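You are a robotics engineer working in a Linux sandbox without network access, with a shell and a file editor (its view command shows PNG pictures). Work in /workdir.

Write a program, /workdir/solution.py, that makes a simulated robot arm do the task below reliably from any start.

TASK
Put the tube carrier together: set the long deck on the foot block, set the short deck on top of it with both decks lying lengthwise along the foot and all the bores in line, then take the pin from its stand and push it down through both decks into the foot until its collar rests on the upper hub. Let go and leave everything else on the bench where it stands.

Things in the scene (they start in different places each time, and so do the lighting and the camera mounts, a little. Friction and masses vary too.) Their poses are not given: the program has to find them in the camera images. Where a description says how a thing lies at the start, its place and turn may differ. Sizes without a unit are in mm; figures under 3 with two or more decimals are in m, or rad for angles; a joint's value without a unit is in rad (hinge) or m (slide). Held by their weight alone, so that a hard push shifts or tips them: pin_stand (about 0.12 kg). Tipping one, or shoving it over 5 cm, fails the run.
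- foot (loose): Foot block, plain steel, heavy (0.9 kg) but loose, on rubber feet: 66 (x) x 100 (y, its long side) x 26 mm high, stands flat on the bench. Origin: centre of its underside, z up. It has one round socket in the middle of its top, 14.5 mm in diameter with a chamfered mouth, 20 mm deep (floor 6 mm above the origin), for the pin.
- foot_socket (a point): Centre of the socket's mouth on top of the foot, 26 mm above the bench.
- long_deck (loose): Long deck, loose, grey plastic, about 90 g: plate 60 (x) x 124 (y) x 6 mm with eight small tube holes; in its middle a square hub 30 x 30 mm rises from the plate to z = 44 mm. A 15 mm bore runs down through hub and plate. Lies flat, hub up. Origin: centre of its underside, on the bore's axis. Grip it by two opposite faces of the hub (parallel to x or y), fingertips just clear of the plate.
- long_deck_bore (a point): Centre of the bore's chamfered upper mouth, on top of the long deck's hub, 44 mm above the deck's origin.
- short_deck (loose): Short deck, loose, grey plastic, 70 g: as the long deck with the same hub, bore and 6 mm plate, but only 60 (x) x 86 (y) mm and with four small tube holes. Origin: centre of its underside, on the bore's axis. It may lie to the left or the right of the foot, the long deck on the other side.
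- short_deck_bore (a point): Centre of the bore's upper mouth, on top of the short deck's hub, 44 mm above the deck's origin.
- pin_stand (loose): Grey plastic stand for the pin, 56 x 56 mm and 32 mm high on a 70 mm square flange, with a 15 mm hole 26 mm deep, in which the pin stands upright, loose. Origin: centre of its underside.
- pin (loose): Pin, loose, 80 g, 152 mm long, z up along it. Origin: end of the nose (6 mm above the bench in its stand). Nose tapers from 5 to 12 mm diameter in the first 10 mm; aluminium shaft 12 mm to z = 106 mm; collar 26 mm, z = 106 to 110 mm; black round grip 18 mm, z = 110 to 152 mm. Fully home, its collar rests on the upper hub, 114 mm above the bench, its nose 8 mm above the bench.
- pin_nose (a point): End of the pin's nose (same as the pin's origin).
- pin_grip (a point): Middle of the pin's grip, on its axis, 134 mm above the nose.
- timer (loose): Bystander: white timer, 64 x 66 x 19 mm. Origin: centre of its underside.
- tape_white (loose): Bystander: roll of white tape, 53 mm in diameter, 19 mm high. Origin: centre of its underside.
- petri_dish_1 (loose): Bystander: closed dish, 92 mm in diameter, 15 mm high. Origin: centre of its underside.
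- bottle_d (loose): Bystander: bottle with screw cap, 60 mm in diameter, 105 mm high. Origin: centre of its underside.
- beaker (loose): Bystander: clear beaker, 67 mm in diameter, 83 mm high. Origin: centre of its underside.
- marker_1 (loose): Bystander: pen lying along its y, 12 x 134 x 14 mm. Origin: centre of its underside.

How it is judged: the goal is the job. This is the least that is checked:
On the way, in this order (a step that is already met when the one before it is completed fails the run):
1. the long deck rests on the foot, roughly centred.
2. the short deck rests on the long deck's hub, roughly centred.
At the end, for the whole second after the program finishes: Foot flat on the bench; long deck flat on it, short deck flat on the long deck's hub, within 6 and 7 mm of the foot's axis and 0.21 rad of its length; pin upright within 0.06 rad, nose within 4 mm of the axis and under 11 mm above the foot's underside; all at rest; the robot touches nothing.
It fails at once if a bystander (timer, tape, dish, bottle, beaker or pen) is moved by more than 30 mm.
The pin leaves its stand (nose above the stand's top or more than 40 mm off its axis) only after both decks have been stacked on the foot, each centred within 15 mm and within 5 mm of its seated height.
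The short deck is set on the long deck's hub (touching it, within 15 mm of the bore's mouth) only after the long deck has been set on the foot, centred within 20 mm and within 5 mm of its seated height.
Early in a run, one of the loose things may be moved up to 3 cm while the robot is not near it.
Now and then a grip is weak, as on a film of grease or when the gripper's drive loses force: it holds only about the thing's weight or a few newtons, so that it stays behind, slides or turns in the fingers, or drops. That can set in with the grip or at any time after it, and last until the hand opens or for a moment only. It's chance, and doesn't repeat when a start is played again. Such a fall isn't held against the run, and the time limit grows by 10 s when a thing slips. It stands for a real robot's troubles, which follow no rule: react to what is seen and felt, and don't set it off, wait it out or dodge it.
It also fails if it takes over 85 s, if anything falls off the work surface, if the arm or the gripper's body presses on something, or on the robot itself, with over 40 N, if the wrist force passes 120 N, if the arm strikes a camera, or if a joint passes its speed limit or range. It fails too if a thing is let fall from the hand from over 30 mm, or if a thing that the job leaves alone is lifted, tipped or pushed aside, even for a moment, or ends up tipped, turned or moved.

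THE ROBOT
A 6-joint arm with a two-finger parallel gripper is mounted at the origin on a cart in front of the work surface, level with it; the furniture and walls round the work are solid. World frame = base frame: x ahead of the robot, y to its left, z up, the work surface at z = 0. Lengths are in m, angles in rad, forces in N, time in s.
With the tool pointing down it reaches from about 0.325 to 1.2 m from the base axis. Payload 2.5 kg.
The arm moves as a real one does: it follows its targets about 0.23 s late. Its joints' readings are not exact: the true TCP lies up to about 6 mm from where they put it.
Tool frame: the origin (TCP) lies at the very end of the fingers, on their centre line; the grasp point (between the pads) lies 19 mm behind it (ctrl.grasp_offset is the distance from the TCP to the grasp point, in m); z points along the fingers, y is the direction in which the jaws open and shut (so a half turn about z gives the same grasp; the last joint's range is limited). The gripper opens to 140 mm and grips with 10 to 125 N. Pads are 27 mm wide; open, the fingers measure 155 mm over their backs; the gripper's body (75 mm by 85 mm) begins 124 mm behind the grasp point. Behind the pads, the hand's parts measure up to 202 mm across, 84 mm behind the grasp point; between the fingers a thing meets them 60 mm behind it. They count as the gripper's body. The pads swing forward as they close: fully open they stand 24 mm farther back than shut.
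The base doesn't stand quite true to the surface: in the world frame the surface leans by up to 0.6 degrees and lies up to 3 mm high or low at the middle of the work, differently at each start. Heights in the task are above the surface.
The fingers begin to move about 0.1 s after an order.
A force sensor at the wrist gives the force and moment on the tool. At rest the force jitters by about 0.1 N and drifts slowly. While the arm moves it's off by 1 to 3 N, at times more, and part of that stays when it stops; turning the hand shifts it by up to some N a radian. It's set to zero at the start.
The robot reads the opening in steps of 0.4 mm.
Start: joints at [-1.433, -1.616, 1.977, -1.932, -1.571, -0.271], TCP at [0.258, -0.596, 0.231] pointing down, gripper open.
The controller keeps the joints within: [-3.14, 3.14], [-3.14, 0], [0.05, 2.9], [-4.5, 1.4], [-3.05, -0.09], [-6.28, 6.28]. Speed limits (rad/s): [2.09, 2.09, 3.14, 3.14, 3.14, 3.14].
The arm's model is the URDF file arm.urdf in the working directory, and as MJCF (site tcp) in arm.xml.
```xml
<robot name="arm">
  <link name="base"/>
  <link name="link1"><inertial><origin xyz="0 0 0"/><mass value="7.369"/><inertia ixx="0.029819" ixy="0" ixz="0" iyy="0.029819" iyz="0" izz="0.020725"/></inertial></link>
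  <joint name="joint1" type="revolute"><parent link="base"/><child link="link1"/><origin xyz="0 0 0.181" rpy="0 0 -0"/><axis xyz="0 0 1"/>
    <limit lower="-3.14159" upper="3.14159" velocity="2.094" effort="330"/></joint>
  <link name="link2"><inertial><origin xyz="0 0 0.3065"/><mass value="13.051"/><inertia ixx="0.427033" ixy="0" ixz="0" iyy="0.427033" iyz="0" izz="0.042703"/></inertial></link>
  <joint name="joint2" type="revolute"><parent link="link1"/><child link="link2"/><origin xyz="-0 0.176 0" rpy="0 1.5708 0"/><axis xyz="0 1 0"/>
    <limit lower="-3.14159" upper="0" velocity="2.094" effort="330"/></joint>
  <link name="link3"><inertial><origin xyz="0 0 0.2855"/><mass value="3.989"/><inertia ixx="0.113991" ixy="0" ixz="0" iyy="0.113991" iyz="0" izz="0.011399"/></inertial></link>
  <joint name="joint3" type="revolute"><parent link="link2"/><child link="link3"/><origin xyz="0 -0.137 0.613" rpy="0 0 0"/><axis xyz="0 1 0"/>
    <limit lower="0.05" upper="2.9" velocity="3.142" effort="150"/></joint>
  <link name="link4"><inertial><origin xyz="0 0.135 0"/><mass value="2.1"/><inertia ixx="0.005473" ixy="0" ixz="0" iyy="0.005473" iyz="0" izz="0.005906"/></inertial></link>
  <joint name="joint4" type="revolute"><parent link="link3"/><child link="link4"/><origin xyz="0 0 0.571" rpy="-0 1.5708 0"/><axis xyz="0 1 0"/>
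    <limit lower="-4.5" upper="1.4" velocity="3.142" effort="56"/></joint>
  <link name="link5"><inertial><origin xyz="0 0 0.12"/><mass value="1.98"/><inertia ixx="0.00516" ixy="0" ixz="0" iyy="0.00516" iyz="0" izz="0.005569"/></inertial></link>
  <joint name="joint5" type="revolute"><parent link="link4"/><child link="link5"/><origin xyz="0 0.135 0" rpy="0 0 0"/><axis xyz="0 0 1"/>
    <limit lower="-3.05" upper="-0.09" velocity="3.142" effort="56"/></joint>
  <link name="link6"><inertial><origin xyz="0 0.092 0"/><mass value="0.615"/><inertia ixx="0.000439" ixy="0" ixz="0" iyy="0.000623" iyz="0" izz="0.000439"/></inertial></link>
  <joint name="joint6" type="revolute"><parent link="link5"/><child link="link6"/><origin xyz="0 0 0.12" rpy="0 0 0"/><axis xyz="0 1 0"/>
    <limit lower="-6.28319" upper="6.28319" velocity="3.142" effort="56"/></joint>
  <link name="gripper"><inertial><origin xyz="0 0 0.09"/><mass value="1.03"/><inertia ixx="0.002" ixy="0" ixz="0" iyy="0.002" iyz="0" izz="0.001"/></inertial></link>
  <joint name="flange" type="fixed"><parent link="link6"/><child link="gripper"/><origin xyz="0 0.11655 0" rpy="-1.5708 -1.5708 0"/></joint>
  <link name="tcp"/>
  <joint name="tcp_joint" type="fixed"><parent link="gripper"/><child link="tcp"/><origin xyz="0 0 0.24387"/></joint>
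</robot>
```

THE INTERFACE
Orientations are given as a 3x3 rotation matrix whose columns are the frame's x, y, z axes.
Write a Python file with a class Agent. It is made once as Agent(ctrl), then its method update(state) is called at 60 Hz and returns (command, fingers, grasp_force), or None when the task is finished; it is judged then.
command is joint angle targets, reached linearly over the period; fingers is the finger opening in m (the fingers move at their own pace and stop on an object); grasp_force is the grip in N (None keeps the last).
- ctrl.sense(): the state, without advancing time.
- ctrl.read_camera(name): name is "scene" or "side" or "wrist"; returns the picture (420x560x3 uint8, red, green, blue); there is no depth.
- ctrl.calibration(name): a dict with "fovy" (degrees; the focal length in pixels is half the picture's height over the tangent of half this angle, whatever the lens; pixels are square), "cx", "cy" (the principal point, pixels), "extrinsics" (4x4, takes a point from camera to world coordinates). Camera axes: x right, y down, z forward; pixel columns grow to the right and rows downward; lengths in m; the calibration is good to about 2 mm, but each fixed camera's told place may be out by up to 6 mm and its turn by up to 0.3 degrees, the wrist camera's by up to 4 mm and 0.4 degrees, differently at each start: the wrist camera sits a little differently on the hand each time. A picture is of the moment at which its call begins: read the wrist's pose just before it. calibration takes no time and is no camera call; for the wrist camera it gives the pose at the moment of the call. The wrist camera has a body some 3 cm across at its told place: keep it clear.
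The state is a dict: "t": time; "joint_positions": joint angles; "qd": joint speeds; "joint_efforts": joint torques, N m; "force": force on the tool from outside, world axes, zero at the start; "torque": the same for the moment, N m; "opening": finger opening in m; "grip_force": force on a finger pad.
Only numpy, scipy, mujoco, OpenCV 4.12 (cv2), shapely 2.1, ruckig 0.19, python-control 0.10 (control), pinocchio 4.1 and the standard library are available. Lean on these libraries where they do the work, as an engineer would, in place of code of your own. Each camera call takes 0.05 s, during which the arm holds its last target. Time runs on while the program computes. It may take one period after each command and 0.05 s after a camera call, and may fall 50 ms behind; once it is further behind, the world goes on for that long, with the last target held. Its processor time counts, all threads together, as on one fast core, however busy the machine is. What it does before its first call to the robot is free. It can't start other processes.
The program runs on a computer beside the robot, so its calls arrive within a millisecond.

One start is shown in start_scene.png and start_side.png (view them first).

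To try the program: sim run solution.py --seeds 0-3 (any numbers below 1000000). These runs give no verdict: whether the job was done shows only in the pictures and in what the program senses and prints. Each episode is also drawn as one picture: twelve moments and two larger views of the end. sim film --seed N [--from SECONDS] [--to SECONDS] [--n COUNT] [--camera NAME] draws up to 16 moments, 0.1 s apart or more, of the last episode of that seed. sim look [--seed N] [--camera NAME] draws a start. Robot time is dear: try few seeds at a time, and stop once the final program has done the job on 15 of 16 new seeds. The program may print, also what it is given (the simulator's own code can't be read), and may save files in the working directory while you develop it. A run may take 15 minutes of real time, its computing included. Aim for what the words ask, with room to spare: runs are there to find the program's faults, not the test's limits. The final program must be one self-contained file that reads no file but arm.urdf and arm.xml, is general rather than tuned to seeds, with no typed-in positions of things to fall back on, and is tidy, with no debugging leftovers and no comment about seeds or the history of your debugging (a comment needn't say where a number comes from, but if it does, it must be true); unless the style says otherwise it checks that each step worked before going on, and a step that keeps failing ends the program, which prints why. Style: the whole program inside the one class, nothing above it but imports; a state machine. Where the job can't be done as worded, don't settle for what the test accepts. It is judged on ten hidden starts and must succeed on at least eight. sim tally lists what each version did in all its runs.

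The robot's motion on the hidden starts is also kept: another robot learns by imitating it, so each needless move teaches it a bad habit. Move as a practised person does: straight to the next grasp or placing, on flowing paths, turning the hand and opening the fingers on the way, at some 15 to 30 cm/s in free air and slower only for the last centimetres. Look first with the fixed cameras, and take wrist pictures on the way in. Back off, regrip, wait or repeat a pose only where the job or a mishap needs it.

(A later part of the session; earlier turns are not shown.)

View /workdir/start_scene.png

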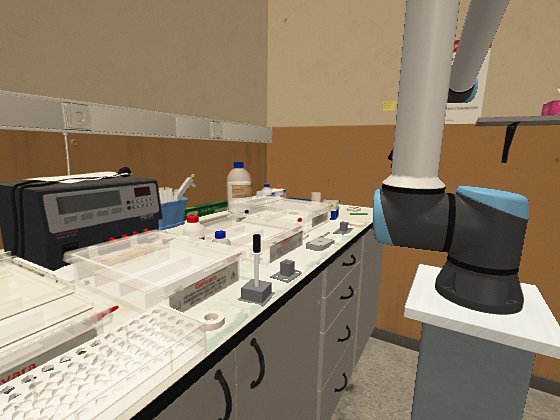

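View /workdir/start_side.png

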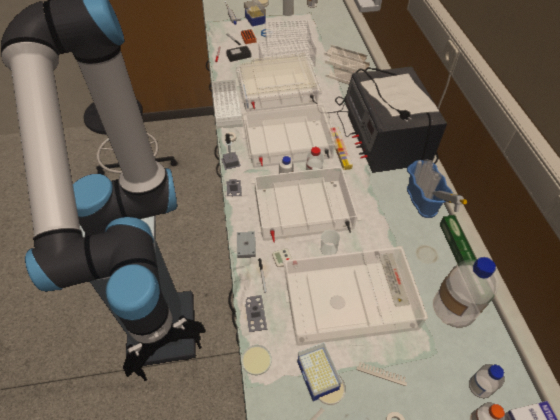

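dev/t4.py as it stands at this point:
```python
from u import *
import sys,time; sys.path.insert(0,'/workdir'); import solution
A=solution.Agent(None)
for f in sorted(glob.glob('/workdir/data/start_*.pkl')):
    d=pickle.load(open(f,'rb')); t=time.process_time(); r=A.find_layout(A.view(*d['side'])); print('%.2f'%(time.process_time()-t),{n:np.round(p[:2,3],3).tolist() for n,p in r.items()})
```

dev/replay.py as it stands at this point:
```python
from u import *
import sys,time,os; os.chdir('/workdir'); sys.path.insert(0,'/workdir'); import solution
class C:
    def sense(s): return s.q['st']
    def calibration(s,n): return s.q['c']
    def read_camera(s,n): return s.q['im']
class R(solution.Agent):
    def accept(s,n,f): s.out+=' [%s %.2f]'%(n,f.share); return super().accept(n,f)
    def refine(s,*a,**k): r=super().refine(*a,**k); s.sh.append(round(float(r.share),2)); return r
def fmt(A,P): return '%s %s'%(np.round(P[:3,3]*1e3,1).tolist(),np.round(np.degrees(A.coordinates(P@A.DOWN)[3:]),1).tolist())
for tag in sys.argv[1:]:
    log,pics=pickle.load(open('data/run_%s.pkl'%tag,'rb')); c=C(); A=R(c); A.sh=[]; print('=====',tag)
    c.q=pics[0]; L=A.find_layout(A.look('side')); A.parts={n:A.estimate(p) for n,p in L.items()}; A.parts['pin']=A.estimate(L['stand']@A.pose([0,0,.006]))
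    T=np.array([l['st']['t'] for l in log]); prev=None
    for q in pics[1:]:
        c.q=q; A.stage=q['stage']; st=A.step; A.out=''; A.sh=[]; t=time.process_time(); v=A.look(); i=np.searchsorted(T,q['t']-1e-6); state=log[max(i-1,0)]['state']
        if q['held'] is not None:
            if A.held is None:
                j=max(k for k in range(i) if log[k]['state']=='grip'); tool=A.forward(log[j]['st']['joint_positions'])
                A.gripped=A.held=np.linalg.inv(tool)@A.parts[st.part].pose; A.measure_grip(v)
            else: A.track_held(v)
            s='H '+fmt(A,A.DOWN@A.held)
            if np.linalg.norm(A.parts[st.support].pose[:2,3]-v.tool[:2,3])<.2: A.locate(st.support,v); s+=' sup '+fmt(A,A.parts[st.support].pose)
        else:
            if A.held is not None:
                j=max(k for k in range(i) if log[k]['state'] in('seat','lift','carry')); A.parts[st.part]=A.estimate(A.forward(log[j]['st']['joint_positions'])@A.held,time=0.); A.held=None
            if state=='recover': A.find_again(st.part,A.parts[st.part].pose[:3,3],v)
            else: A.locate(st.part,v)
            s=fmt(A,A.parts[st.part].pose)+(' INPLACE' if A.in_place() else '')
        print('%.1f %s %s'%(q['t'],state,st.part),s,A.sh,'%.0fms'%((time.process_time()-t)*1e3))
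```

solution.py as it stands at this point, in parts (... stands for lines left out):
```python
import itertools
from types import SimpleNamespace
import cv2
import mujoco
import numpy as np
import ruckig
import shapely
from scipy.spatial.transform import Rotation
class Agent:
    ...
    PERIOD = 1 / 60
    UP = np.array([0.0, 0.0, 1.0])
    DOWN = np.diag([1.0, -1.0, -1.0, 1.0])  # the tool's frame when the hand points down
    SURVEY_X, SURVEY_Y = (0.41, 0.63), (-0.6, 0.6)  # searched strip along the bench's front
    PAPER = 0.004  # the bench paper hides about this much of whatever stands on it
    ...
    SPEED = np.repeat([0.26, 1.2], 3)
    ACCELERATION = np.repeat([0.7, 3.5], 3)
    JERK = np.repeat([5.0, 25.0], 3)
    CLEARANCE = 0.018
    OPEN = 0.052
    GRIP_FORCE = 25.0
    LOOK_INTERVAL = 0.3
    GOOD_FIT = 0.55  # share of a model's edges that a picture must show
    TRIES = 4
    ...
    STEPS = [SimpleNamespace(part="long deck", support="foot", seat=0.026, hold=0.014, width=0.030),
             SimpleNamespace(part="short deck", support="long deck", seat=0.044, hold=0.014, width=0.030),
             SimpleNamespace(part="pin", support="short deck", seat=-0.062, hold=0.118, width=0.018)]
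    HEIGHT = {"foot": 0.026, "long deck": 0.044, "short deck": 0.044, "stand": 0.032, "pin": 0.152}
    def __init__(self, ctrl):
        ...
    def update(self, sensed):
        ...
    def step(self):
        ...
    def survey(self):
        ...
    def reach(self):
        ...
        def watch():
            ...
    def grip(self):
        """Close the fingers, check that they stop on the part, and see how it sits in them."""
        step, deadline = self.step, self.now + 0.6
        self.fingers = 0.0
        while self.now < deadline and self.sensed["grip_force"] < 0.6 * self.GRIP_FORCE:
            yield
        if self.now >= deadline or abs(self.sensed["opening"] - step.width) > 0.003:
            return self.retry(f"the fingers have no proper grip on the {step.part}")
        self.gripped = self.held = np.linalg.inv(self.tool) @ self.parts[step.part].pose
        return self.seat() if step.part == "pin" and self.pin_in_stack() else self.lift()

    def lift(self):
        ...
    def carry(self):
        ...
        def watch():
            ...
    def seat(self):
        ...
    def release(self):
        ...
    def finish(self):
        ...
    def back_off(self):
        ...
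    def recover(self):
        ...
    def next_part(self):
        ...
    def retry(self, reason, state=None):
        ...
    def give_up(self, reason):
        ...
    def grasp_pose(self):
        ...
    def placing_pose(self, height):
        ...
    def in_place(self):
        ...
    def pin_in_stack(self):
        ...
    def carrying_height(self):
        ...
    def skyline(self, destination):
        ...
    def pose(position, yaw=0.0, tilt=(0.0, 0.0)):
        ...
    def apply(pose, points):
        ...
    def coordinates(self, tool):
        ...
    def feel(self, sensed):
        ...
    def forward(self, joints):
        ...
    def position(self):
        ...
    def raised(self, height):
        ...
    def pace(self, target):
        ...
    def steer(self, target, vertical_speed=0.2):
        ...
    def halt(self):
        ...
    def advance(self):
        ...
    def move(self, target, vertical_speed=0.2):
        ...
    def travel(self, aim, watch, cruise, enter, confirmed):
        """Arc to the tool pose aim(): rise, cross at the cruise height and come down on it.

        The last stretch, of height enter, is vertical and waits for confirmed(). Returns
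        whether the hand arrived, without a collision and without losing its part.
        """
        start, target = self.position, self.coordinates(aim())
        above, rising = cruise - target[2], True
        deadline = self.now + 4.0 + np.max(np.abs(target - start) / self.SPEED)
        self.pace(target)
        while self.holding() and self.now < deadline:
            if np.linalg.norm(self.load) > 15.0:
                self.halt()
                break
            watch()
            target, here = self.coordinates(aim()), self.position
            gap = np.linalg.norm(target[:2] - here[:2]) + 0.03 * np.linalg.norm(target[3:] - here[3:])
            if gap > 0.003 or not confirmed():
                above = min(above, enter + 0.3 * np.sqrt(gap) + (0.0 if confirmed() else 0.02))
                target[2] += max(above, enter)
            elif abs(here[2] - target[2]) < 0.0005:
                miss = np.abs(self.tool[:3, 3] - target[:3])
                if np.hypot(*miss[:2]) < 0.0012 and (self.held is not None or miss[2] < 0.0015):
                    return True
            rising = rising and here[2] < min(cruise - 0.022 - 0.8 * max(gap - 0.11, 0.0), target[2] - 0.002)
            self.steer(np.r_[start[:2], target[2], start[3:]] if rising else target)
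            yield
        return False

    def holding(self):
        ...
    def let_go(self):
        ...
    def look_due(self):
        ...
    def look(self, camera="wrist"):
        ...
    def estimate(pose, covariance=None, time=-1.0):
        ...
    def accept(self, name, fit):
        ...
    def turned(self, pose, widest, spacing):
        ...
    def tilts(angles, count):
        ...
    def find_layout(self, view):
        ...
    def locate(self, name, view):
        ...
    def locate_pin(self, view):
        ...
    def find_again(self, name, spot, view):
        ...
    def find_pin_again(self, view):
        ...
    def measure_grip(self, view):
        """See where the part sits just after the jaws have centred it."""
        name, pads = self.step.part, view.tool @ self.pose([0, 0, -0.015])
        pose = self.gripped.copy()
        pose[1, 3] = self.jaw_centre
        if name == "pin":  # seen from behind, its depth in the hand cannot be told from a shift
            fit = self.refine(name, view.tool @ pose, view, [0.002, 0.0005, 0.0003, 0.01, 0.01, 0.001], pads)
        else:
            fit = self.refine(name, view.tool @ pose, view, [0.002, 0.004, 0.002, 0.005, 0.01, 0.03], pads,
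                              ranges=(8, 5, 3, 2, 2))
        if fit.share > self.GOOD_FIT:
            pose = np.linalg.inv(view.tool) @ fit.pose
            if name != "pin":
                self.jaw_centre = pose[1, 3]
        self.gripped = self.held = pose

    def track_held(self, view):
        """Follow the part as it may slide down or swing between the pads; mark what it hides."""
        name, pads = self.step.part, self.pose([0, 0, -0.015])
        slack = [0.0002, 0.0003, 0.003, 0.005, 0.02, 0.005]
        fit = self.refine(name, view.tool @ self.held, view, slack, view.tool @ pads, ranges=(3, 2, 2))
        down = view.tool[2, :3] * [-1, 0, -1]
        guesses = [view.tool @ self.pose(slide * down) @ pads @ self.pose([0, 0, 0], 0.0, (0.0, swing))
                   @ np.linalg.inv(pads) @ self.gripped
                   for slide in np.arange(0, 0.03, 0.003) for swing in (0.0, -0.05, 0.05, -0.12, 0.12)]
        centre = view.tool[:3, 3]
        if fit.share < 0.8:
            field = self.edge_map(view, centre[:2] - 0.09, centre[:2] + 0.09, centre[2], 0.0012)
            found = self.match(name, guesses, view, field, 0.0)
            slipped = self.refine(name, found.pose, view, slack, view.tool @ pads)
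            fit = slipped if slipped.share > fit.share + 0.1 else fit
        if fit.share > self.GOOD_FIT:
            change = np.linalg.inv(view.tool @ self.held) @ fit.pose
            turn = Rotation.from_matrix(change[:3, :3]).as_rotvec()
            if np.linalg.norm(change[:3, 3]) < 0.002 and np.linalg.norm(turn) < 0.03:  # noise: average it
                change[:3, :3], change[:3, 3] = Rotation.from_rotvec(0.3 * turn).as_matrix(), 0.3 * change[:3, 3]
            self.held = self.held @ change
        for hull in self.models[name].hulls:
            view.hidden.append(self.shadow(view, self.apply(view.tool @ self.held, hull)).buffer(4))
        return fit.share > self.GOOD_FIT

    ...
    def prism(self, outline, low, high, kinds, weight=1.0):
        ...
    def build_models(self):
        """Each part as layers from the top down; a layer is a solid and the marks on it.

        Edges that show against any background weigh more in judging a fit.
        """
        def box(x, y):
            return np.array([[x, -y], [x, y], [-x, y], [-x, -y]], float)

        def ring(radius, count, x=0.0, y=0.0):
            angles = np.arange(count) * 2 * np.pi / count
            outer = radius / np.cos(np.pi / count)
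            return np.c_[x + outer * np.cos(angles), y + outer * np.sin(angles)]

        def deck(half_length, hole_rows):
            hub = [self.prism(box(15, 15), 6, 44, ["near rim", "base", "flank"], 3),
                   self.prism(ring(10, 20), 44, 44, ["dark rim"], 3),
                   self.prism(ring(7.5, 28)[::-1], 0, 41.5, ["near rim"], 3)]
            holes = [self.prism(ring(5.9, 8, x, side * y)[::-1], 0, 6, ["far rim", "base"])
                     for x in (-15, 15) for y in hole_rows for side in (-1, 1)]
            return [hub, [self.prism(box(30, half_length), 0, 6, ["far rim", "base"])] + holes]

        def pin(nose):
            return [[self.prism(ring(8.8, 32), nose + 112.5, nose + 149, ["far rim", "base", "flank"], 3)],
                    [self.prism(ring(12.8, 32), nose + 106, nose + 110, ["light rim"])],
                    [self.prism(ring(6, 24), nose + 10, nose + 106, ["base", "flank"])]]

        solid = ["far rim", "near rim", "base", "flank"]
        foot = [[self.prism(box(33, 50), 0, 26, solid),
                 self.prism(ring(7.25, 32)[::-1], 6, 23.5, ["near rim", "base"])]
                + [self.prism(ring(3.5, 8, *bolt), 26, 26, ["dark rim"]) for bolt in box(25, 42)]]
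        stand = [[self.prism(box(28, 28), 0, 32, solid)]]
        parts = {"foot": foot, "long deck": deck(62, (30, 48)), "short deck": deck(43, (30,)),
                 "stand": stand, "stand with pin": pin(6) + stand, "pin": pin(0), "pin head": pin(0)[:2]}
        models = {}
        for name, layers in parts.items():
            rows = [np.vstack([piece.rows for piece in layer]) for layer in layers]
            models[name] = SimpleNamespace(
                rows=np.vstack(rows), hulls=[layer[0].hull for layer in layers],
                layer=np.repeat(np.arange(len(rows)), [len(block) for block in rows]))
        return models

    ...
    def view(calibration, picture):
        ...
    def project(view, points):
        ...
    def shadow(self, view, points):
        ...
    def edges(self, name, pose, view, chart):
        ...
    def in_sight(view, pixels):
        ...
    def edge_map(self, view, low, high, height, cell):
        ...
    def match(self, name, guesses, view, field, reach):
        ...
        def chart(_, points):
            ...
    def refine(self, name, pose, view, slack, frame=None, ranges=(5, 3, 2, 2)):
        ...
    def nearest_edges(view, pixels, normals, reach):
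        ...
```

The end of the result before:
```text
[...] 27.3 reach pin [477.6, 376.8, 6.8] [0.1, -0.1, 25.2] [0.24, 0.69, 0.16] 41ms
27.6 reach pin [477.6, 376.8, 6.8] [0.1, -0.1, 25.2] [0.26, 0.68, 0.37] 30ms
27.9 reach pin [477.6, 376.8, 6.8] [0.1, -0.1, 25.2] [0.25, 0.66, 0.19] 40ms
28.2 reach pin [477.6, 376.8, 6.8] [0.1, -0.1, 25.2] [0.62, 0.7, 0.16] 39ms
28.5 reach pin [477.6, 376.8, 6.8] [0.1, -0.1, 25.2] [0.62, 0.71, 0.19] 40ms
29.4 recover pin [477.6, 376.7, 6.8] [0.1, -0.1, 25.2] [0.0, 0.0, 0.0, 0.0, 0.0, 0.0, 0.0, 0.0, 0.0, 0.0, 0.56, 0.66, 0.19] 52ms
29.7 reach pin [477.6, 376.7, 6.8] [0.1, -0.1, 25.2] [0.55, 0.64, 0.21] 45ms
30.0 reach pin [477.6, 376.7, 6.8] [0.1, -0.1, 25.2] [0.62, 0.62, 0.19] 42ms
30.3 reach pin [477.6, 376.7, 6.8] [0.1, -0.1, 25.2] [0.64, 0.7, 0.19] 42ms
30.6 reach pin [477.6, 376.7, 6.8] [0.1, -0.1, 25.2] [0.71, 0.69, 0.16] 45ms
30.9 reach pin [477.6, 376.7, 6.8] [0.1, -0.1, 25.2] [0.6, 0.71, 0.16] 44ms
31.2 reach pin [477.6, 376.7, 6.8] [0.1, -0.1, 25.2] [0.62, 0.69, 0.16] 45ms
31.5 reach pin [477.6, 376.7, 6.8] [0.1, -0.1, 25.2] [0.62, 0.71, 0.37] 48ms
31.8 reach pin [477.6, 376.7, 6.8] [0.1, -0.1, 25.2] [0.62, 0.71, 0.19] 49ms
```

```bash
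cd /workdir; cat > dev/ed.py <<'E'
class Ed:
    def __init__(s,f='/workdir/solution.py'): s.f=f; s.s=open(f).read()
    def rep(s,a,b):
        assert s.s.count(a)==1,(a,s.s.count(a)); s.s=s.s.replace(a,b)
    def between(s,a,b,new):
        assert s.s.count(a)==1,(a,s.s.count(a)); i=s.s.index(a); j=s.s.index(b,i); s.s=s.s[:i]+new+s.s[j:]
    def save(s): open(s.f,'w').write(s.s)
E
cd dev; python - <<'E'
from ed import Ed
e=Ed()
e.rep('''        stand = [[self.prism(box(28, 28), 0, 32, solid)]]
''','''        stand = [[self.prism(box(28, 28), 4, 32, ["near rim", "base", "flank"], 3),
                  self.prism(box(28, 28), 4, 32, ["far rim"])],
                 [self.prism(box(35, 35), 0, 4, ["dark rim"], 0.3)]]
''')
e.rep('''        solid = ["far rim", "near rim", "base", "flank"]
        foot = [[self.prism(box(33, 50), 0, 26, solid),''','''        foot = [[self.prism(box(33, 50), 0, 26, ["far rim", "near rim", "base", "flank"]),''')
e.rep("np.linalg.inv(self.tool) @ self.parts[step.part].pose","np.linalg.inv(self.grasp_pose()) @ self.parts[step.part].pose")
e.rep('''                miss = np.abs(self.tool[:3, 3] - target[:3])
                if np.hypot(*miss[:2]) < 0.0012 and (self.held is not None or miss[2] < 0.0015):''','''                miss = np.abs(self.coordinates(self.tool) - target)
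                if np.hypot(*miss[:2]) < 0.0012 and miss[3:].max() < 0.008 and (self.held is not None or miss[2] < 0.0015):''')
e.rep('''        pose = self.gripped.copy()
        pose[1, 3] = self.jaw_centre
''','''        pose = self.gripped
''')
e.between("        down = view.tool[2, :3]","            found = self.match(name, guesses","""        if fit.share < 0.8:
            down, centre = view.tool[2, :3] * [-1, 0, -1], view.tool[:3, 3]
            swung = [pads @ self.pose([0, 0, 0], 0.0, (0.0, swing)) @ np.linalg.inv(pads) @ self.gripped
                     for swing in (0.0, -0.05, 0.05, -0.12, 0.12)]
            guesses = [view.tool @ self.pose(slide * down) @ pose
                       for slide in np.arange(0, 0.03, 0.004) for pose in swung]
            field = self.edge_map(view, centre[:2] - 0.08, centre[:2] + 0.08, centre[2], 0.0015)
""")
e.save()
E
cd ..; sed -i 's/A.gripped=A.held=np.linalg.inv(tool)@A.parts\[st.part\].pose; A.measure_grip(v)/A.gripped=A.held=np.linalg.inv(A.grasp_pose())@A.parts[st.part].pose; A.measure_grip(v)/' dev/replay.py
export OMP_NUM_THREADS=1; python dev/t4.py; python dev/replay.py 65592 70732 19925 70006 55342 22698 90448 34787| grep -E "===|pin" | awk '/===/{n=0} {n++; if(n<16) print}'
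```

```text
0.44 {'foot': [0.49, -0.043], 'long deck': [0.535, -0.431], 'short deck': [0.484, 0.088], 'stand': [0.487, 0.384]}
0.41 {'foot': [0.478, -0.136], 'long deck': [0.502, -0.405], 'short deck': [0.475, 0.052], 'stand': [0.49, 0.437]}
0.41 {'foot': [0.478, -0.076], 'long deck': [0.493, -0.339], 'short deck': [0.493, 0.127], 'stand': [0.481, 0.395]}
0.39 {'foot': [0.463, -0.031], 'long deck': [0.502, 0.142], 'short deck': [0.481, -0.387], 'stand': [0.49, 0.449]}
0.39 {'foot': [0.481, -0.091], 'long deck': [0.526, -0.378], 'short deck': [0.46, 0.213], 'stand': [0.478, 0.437]}
0.40 {'foot': [0.466, 0.025], 'long deck': [0.496, 0.172], 'short deck': [0.487, -0.351], 'stand': [0.484, 0.402]}
===== 65592
21.0 reach pin [496.7, 387.2, 11.1] [-4.3, 1.0, -0.0] [0.96, 0.75] 44ms
21.3 reach pin [496.4, 387.6, 10.6] [-4.7, 0.8, -0.0] [0.95, 0.95, 0.85] 49ms
21.6 reach pin [496.1, 388.7, 10.1] [-4.1, 0.6, -0.0] [0.67, 0.67, 0.86] 48ms
21.9 reach pin [495.2, 389.7, 10.0] [-3.7, 0.9, -0.0] [0.66, 0.66, 0.94] 54ms
22.2 reach pin [495.0, 389.5, 10.1] [-3.7, 1.0, -0.0] [0.82, 0.82, 0.92] 51ms
23.3 lift pin H [0.3, -1.5, -118.0] [0.2, 0.3, -0.0] [0.88] 9ms
26.3 recover pin [493.1, 385.9, 10.6] [-10.5, 6.2, -0.0] [0.0, 0.0, 0.0, 0.0, 0.0, 0.0, 0.0, 0.0, 0.0, 0.0, 0.55, 0.54, 0.86] 57ms
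26.6 reach pin [493.1, 386.1, 10.7] [-10.4, 6.2, -0.0] [0.59, 0.59, 0.87] 47ms
26.9 reach pin [493.1, 385.9, 10.6] [-10.5, 6.3, -0.0] [0.58, 0.58, 0.9] 44ms
27.2 reach pin [493.1, 386.1, 10.8] [-10.4, 6.3, -0.0] [0.57, 0.58, 0.91] 47ms
27.5 reach pin [493.1, 386.1, 10.9] [-10.4, 6.3, -0.0] [0.59, 0.59, 0.9] 56ms
27.8 reach pin [493.1, 386.3, 10.9] [-10.3, 6.3, -0.0] [0.58, 0.59, 0.9] 54ms
28.1 reach pin [493.1, 386.3, 11.0] [-10.3, 6.3, -0.0] [0.58, 0.59, 0.91] 49ms
28.4 reach pin [493.1, 386.3, 11.1] [-10.4, 6.3, -0.0] [0.59, 0.59, 0.9] 51ms
===== 70732
13.7 reach pin [480.7, 380.9, 7.2] [0.7, -5.5, 0.0] [0.73, 0.78] 40ms
14.0 reach pin [480.2, 381.5, 7.2] [1.3, -5.3, 0.0] [0.64, 0.67, 0.65] 40ms
14.3 reach pin [480.0, 381.2, 7.3] [1.5, -5.4, -0.0] [0.83, 0.8, 0.81] 42ms
14.6 reach pin [479.8, 381.0, 7.3] [1.9, -5.2, 0.0] [0.24, 0.67, 0.8] 46ms
14.9 reach pin [480.9, 381.3, 7.1] [2.0, -5.7, -0.0] [0.76, 0.75, 0.91] 41ms
15.9 lift pin H [-1.0, -1.0, -118.0] [0.2, 0.8, -0.0] [0.9] 7ms
16.2 carry pin H [-1.3, -1.0, -118.4] [0.3, 0.9, -0.0] [0.94] 6ms
16.5 carry pin H [-1.5, -0.9, -118.7] [0.3, 1.0, -0.0] [0.96] 6ms
16.8 carry pin H [-1.7, -0.9, -118.9] [0.3, 1.1, -0.0] [0.98] 6ms
17.1 carry pin H [-1.9, -0.8, -119.1] [0.3, 1.2, -0.0] [1.0] 5ms
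17.4 carry pin H [-2.0, -0.8, -119.2] [0.3, 1.2, -0.0] sup [487.1, -62.5, 73.7] [-0.3, 0.0, -13.9] [1.0, 0.82, 0.82] 26ms
17.7 carry pin H [-2.1, -0.8, -119.4] [0.3, 1.3, -0.0] sup [487.4, -63.2, 73.5] [-0.3, 0.0, -14.1] [1.0, 0.83, 0.84] 30ms
18.0 carry pin H [-2.1, -0.8, -119.4] [0.3, 1.3, -0.0] sup [487.6, -63.3, 73.3] [-0.3, 0.0, -14.1] [0.9, 0.78, 0.78] 35ms
18.3 carry pin H [-1.8, -0.8, -119.3] [0.3, 1.2, -0.0] sup [487.7, -63.0, 73.3] [-0.3, 0.0, -14.2] [0.78, 0.74, 0.84, 0.85] 84ms
===== 19925
14.3 reach pin [483.0, 436.4, 13.9] [-4.3, -0.2, 0.0] [0.84, 0.83] 45ms
14.6 reach pin [483.5, 436.4, 14.2] [-4.5, -0.4, -0.0] [0.86, 0.86, 0.8] 48ms
14.9 reach pin [483.5, 436.9, 13.5] [-4.3, -0.5, 0.0] [0.92, 0.92, 0.84] 49ms
15.2 reach pin [483.3, 438.2, 13.6] [-3.5, -0.4, -0.0] [0.86, 0.86, 0.92] 50ms
15.5 reach pin [483.6, 437.9, 13.8] [-3.7, -0.4, -0.0] [0.86, 0.86, 0.86] 51ms
16.6 lift pin H [0.1, -0.5, -118.0] [-0.2, 0.3, -0.0] [0.86] 8ms
16.9 carry pin H [-0.0, -0.4, -118.2] [-0.2, 0.4, -0.0] [0.92] 7ms
17.2 carry pin H [-0.1, -0.4, -118.4] [-0.2, 0.4, -0.0] [1.0] 7ms
17.5 carry pin H [-0.2, -0.5, -118.5] [-0.2, 0.5, -0.0] [0.98] 7ms
17.8 carry pin H [-0.3, -0.5, -118.7] [-0.2, 0.5, -0.0] [0.98] 7ms
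18.1 carry pin H [-0.4, -0.5, -118.7] [-0.2, 0.6, -0.0] sup [480.5, 27.5, 75.1] [-0.2, 0.3, -8.7] [0.98, 0.9, 0.91] 34ms
18.4 carry pin H [-0.4, -0.5, -118.7] [-0.2, 0.5, -0.0] sup [480.1, 27.2, 75.0] [-0.2, 0.3, -8.5] [0.94, 0.77, 0.79] 34ms
18.8 carry pin H [-0.4, -0.5, -118.7] [-0.2, 0.5, -0.0] sup [479.9, 27.2, 75.0] [-0.2, 0.3, -8.5] [0.86, 0.77, 0.79] 33ms
20.9 recover pin [479.2, 27.0, 98.5] [0.1, -0.2, -8.5] [0.41, 0.25, 0.27, 0.25, 0.19, 0.17, 0.21, 0.17, 0.64, 0.61] 58ms
===== 70006
16.0 reach pin [496.0, 439.8, 15.1] [4.5, -2.4, 0.0] [0.66, 0.78] 45ms
16.3 reach pin [496.4, 439.2, 15.5] [4.4, -2.6, -0.0] [0.75, 0.75, 0.86] 54ms
16.6 reach pin [497.2, 439.5, 15.0] [4.6, -2.9, -0.0] [0.86, 0.85, 0.84] 41ms
16.9 reach pin [497.2, 440.0, 14.9] [4.9, -3.0, -0.0] [0.69, 0.69, 0.88] 44ms
17.2 reach pin [497.5, 439.8, 15.0] [4.9, -3.0, -0.0] [0.67, 0.67, 0.86] 42ms
17.8 grip pin H [-0.7, -1.2, -118.0] [0.2, -0.0, -0.0] [0.7] 9ms
18.1 carry pin H [-0.3, -1.2, -117.9] [0.2, -0.2, -0.0] [0.66, 0.64] 53ms
18.4 carry pin H [-0.4, -1.1, -118.0] [0.2, -0.2, -0.0] [0.74, 0.76] 49ms
18.7 carry pin H [-0.3, -0.9, -118.0] [0.3, -0.2, -0.0] [0.96] 8ms
19.0 carry pin H [-0.4, -0.8, -118.0] [0.4, -0.1, -0.0] [1.0] 8ms
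19.3 carry pin H [-0.4, -0.6, -118.0] [0.4, -0.1, -0.0] [1.0] 8ms
19.6 carry pin H [-0.5, -0.6, -118.1] [0.4, -0.1, -0.0] [1.0] 8ms
19.9 carry pin H [-0.5, -0.5, -118.1] [0.5, -0.1, -0.0] sup [468.7, -38.3, 75.4] [-0.1, -0.0, -8.7] [1.0, 0.81, 0.82] 38ms
20.2 carry pin H [-0.5, -0.4, -118.1] [0.5, -0.1, -0.0] sup [468.7, -38.3, 75.6] [-0.1, -0.0, -8.7] [1.0, 0.89, 0.89] 30ms
===== 55342
13.1 reach pin [485.6, 389.0, 9.8] [-4.5, 2.2, -0.0] [0.94, 0.75] 44ms
13.4 reach pin [485.8, 389.4, 9.6] [-4.8, 2.0, -0.0] [0.94, 0.94, 0.82] 50ms
13.7 reach pin [485.4, 390.3, 9.3] [-4.2, 2.1, 0.0] [0.84, 0.84, 0.85] 55ms
14.0 reach pin [485.2, 391.3, 9.0] [-3.7, 2.2, 0.0] [0.81, 0.81, 0.94] 54ms
14.3 reach pin [485.3, 390.9, 9.1] [-3.8, 2.1, 0.0] [0.7, 0.7, 0.93] 52ms
15.0 grip pin H [0.1, 0.3, -118.0] [-0.6, 0.3, 0.0] [0.8] 9ms
15.3 carry pin H [0.2, 0.3, -118.1] [-0.5, 0.2, 0.0] [0.78, 0.76] 51ms
15.6 carry pin H [0.1, 0.5, -118.2] [-0.5, 0.3, 0.0] [0.88] 8ms
15.9 carry pin H [-0.0, 0.6, -118.3] [-0.5, 0.3, 0.0] [0.96] 7ms
16.2 carry pin H [-0.2, 0.6, -118.5] [-0.4, 0.4, 0.0] [0.98] 7ms
16.6 carry pin H [-0.4, 0.7, -118.6] [-0.4, 0.5, 0.0] [0.98] 7ms
16.9 carry pin H [-0.5, 0.7, -118.7] [-0.4, 0.6, 0.0] sup [489.6, -40.3, 72.9] [-0.0, -0.1, 0.3] [0.98, 0.89, 0.89] 36ms
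17.2 carry pin H [-0.6, 0.8, -118.8] [-0.4, 0.6, 0.0] sup [489.5, -40.1, 73.3] [-0.0, -0.1, 0.4] [0.98, 0.91, 0.91] 34ms
17.5 carry pin H [-0.6, 0.8, -118.8] [-0.4, 0.6, 0.0] sup [489.5, -40.2, 73.3] [-0.0, -0.1, 0.2] [0.96, 0.88, 0.88] 35ms
===== 22698
14.4 reach pin [484.4, 437.0, 7.8] [4.3, 1.7, -0.0] [0.84, 0.83] 44ms
14.8 reach pin [484.3, 437.2, 7.6] [4.3, 1.8, -0.0] [0.75, 0.75, 0.83] 48ms
15.1 reach pin [484.3, 436.3, 7.6] [3.9, 1.8, 0.0] [0.92, 0.91, 0.88] 47ms
15.4 reach pin [484.9, 436.6, 7.4] [4.1, 1.5, 0.0] [0.92, 0.92, 0.91] 49ms
15.7 reach pin [484.9, 436.5, 7.4] [4.1, 1.5, -0.0] [0.93, 0.93, 0.88] 51ms
16.8 lift pin H [0.2, -0.5, -118.0] [0.2, 0.3, -0.0] [0.84] 9ms
19.8 recover pin [485.0, 436.8, 7.3] [4.9, 1.4, 0.0] [0.0, 0.0, 0.0, 0.0, 0.0, 0.0, 0.0, 0.0, 0.0, 0.0, 0.9, 0.9, 0.89] 66ms
20.1 reach pin [485.0, 436.4, 7.2] [4.7, 1.4, -0.0] [0.91, 0.91, 0.88] 41ms
20.4 reach pin [484.9, 435.8, 7.2] [4.4, 1.5, 0.0] [0.91, 0.91, 0.91] 43ms
20.7 reach pin [485.1, 436.6, 7.3] [4.8, 1.4, -0.0] [0.92, 0.92, 0.79] 44ms
21.8 lift pin H [0.0, -0.5, -118.0] [0.2, 0.4, -0.0] [0.86] 7ms
22.1 carry pin H [0.0, -0.4, -118.1] [0.2, 0.4, -0.0] [0.9] 5ms
22.4 carry pin H [-0.1, -0.4, -118.2] [0.2, 0.5, -0.0] [1.0] 5ms
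22.7 carry pin H [-0.3, -0.4, -118.4] [0.2, 0.6, -0.0] [0.98] 5ms
===== 90448
17.5 reach pin [490.8, 422.7, 15.8] [2.5, 4.2, -0.0] [0.8, 0.78] 52ms
17.8 reach pin [490.5, 422.6, 15.6] [2.2, 4.2, -0.0] [0.83, 0.79, 0.84] 51ms
18.1 reach pin [490.2, 422.0, 15.7] [2.1, 4.4, 0.0] [0.84, 0.84, 0.92] 30ms
18.4 reach pin [490.4, 422.3, 15.8] [2.3, 4.3, 0.0] [0.68, 0.68, 0.91] 43ms
18.7 reach pin [490.6, 422.3, 15.9] [2.4, 4.4, -0.0] [0.66, 0.68, 0.88] 51ms
19.7 lift pin H [0.2, -1.0, -118.0] [0.4, 0.3, -0.0] [0.84] 9ms
22.7 recover pin [489.9, 421.8, 15.9] [1.6, 6.7, -0.0] [0.0, 0.0, 0.0, 0.0, 0.0, 0.0, 0.0, 0.0, 0.0, 0.0, 0.7, 0.7, 0.97] 52ms
23.0 reach pin [489.9, 421.9, 15.9] [1.4, 6.8, 0.0] [0.72, 0.72, 0.95] 53ms
23.3 reach pin [489.8, 421.8, 16.0] [1.4, 6.9, 0.0] [0.8, 0.8, 0.95] 54ms
23.6 reach pin [489.8, 422.0, 16.0] [1.5, 6.9, 0.0] [0.86, 0.83, 0.89] 50ms
24.8 lift pin H [0.0, -1.2, -118.0] [0.3, 0.4, 0.0] [0.78] 8ms
27.8 recover pin [487.3, 421.3, 16.3] [-0.1, 13.2, -0.1] [0.0, 0.0, 0.0, 0.0, 0.0, 0.0, 0.0, 0.0, 0.0, 0.0, 0.87, 0.84, 0.98] 41ms
28.1 reach pin [487.3, 421.1, 16.2] [-0.2, 13.2, -0.0] [0.89, 0.86, 0.97] 54ms
28.4 reach pin [487.6, 421.2, 16.1] [-0.1, 13.1, 0.0] [0.86, 0.86, 0.98] 53ms
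===== 34787
16.1 reach pin [479.8, 422.1, 5.4] [-4.0, 3.6, 0.0] [0.93, 0.77] 52ms
16.4 reach pin [480.1, 422.5, 5.8] [-3.4, 3.3, -0.0] [0.92, 0.93, 0.84] 58ms
16.7 reach pin [478.7, 421.2, 6.7] [-3.8, 4.0, -0.0] [0.82, 0.82, 0.61] 59ms
17.0 reach pin [479.1, 422.0, 6.8] [-3.0, 3.6, -0.0] [0.87, 0.87, 0.85] 56ms
17.3 reach pin [478.8, 421.9, 7.0] [-2.9, 3.8, -0.0] [0.87, 0.87, 0.84] 56ms
18.5 lift pin H [0.1, -2.4, -118.0] [0.1, -0.1, -0.0] [0.88] 8ms
21.5 recover pin [476.9, 418.7, 7.5] [-9.3, 9.1, 0.1] [0.0, 0.0, 0.0, 0.0, 0.0, 0.0, 0.0, 0.0, 0.0, 0.0, 0.87, 0.87, 0.91] 64ms
21.8 reach pin [477.2, 418.9, 7.5] [-9.2, 9.0, 0.1] [0.86, 0.86, 0.92] 55ms
22.1 reach pin [477.4, 418.9, 7.6] [-9.1, 8.9, 0.1] [0.88, 0.88, 0.92] 54ms
22.4 reach pin [477.6, 419.0, 7.6] [-9.1, 8.9, 0.1] [0.89, 0.89, 0.9] 51ms
22.7 reach pin [477.6, 419.0, 7.7] [-9.1, 8.9, 0.1] [0.89, 0.89, 0.9] 54ms
23.0 reach pin [477.6, 419.0, 7.8] [-9.1, 8.9, 0.1] [0.89, 0.89, 0.9] 52ms
23.3 reach pin [477.6, 419.1, 7.8] [-9.1, 8.9, 0.1] [0.89, 0.89, 0.9] 53ms
23.6 reach pin [477.6, 419.0, 7.9] [-9.1, 8.9, 0.1] [0.89, 0.89, 0.9] 52ms
```

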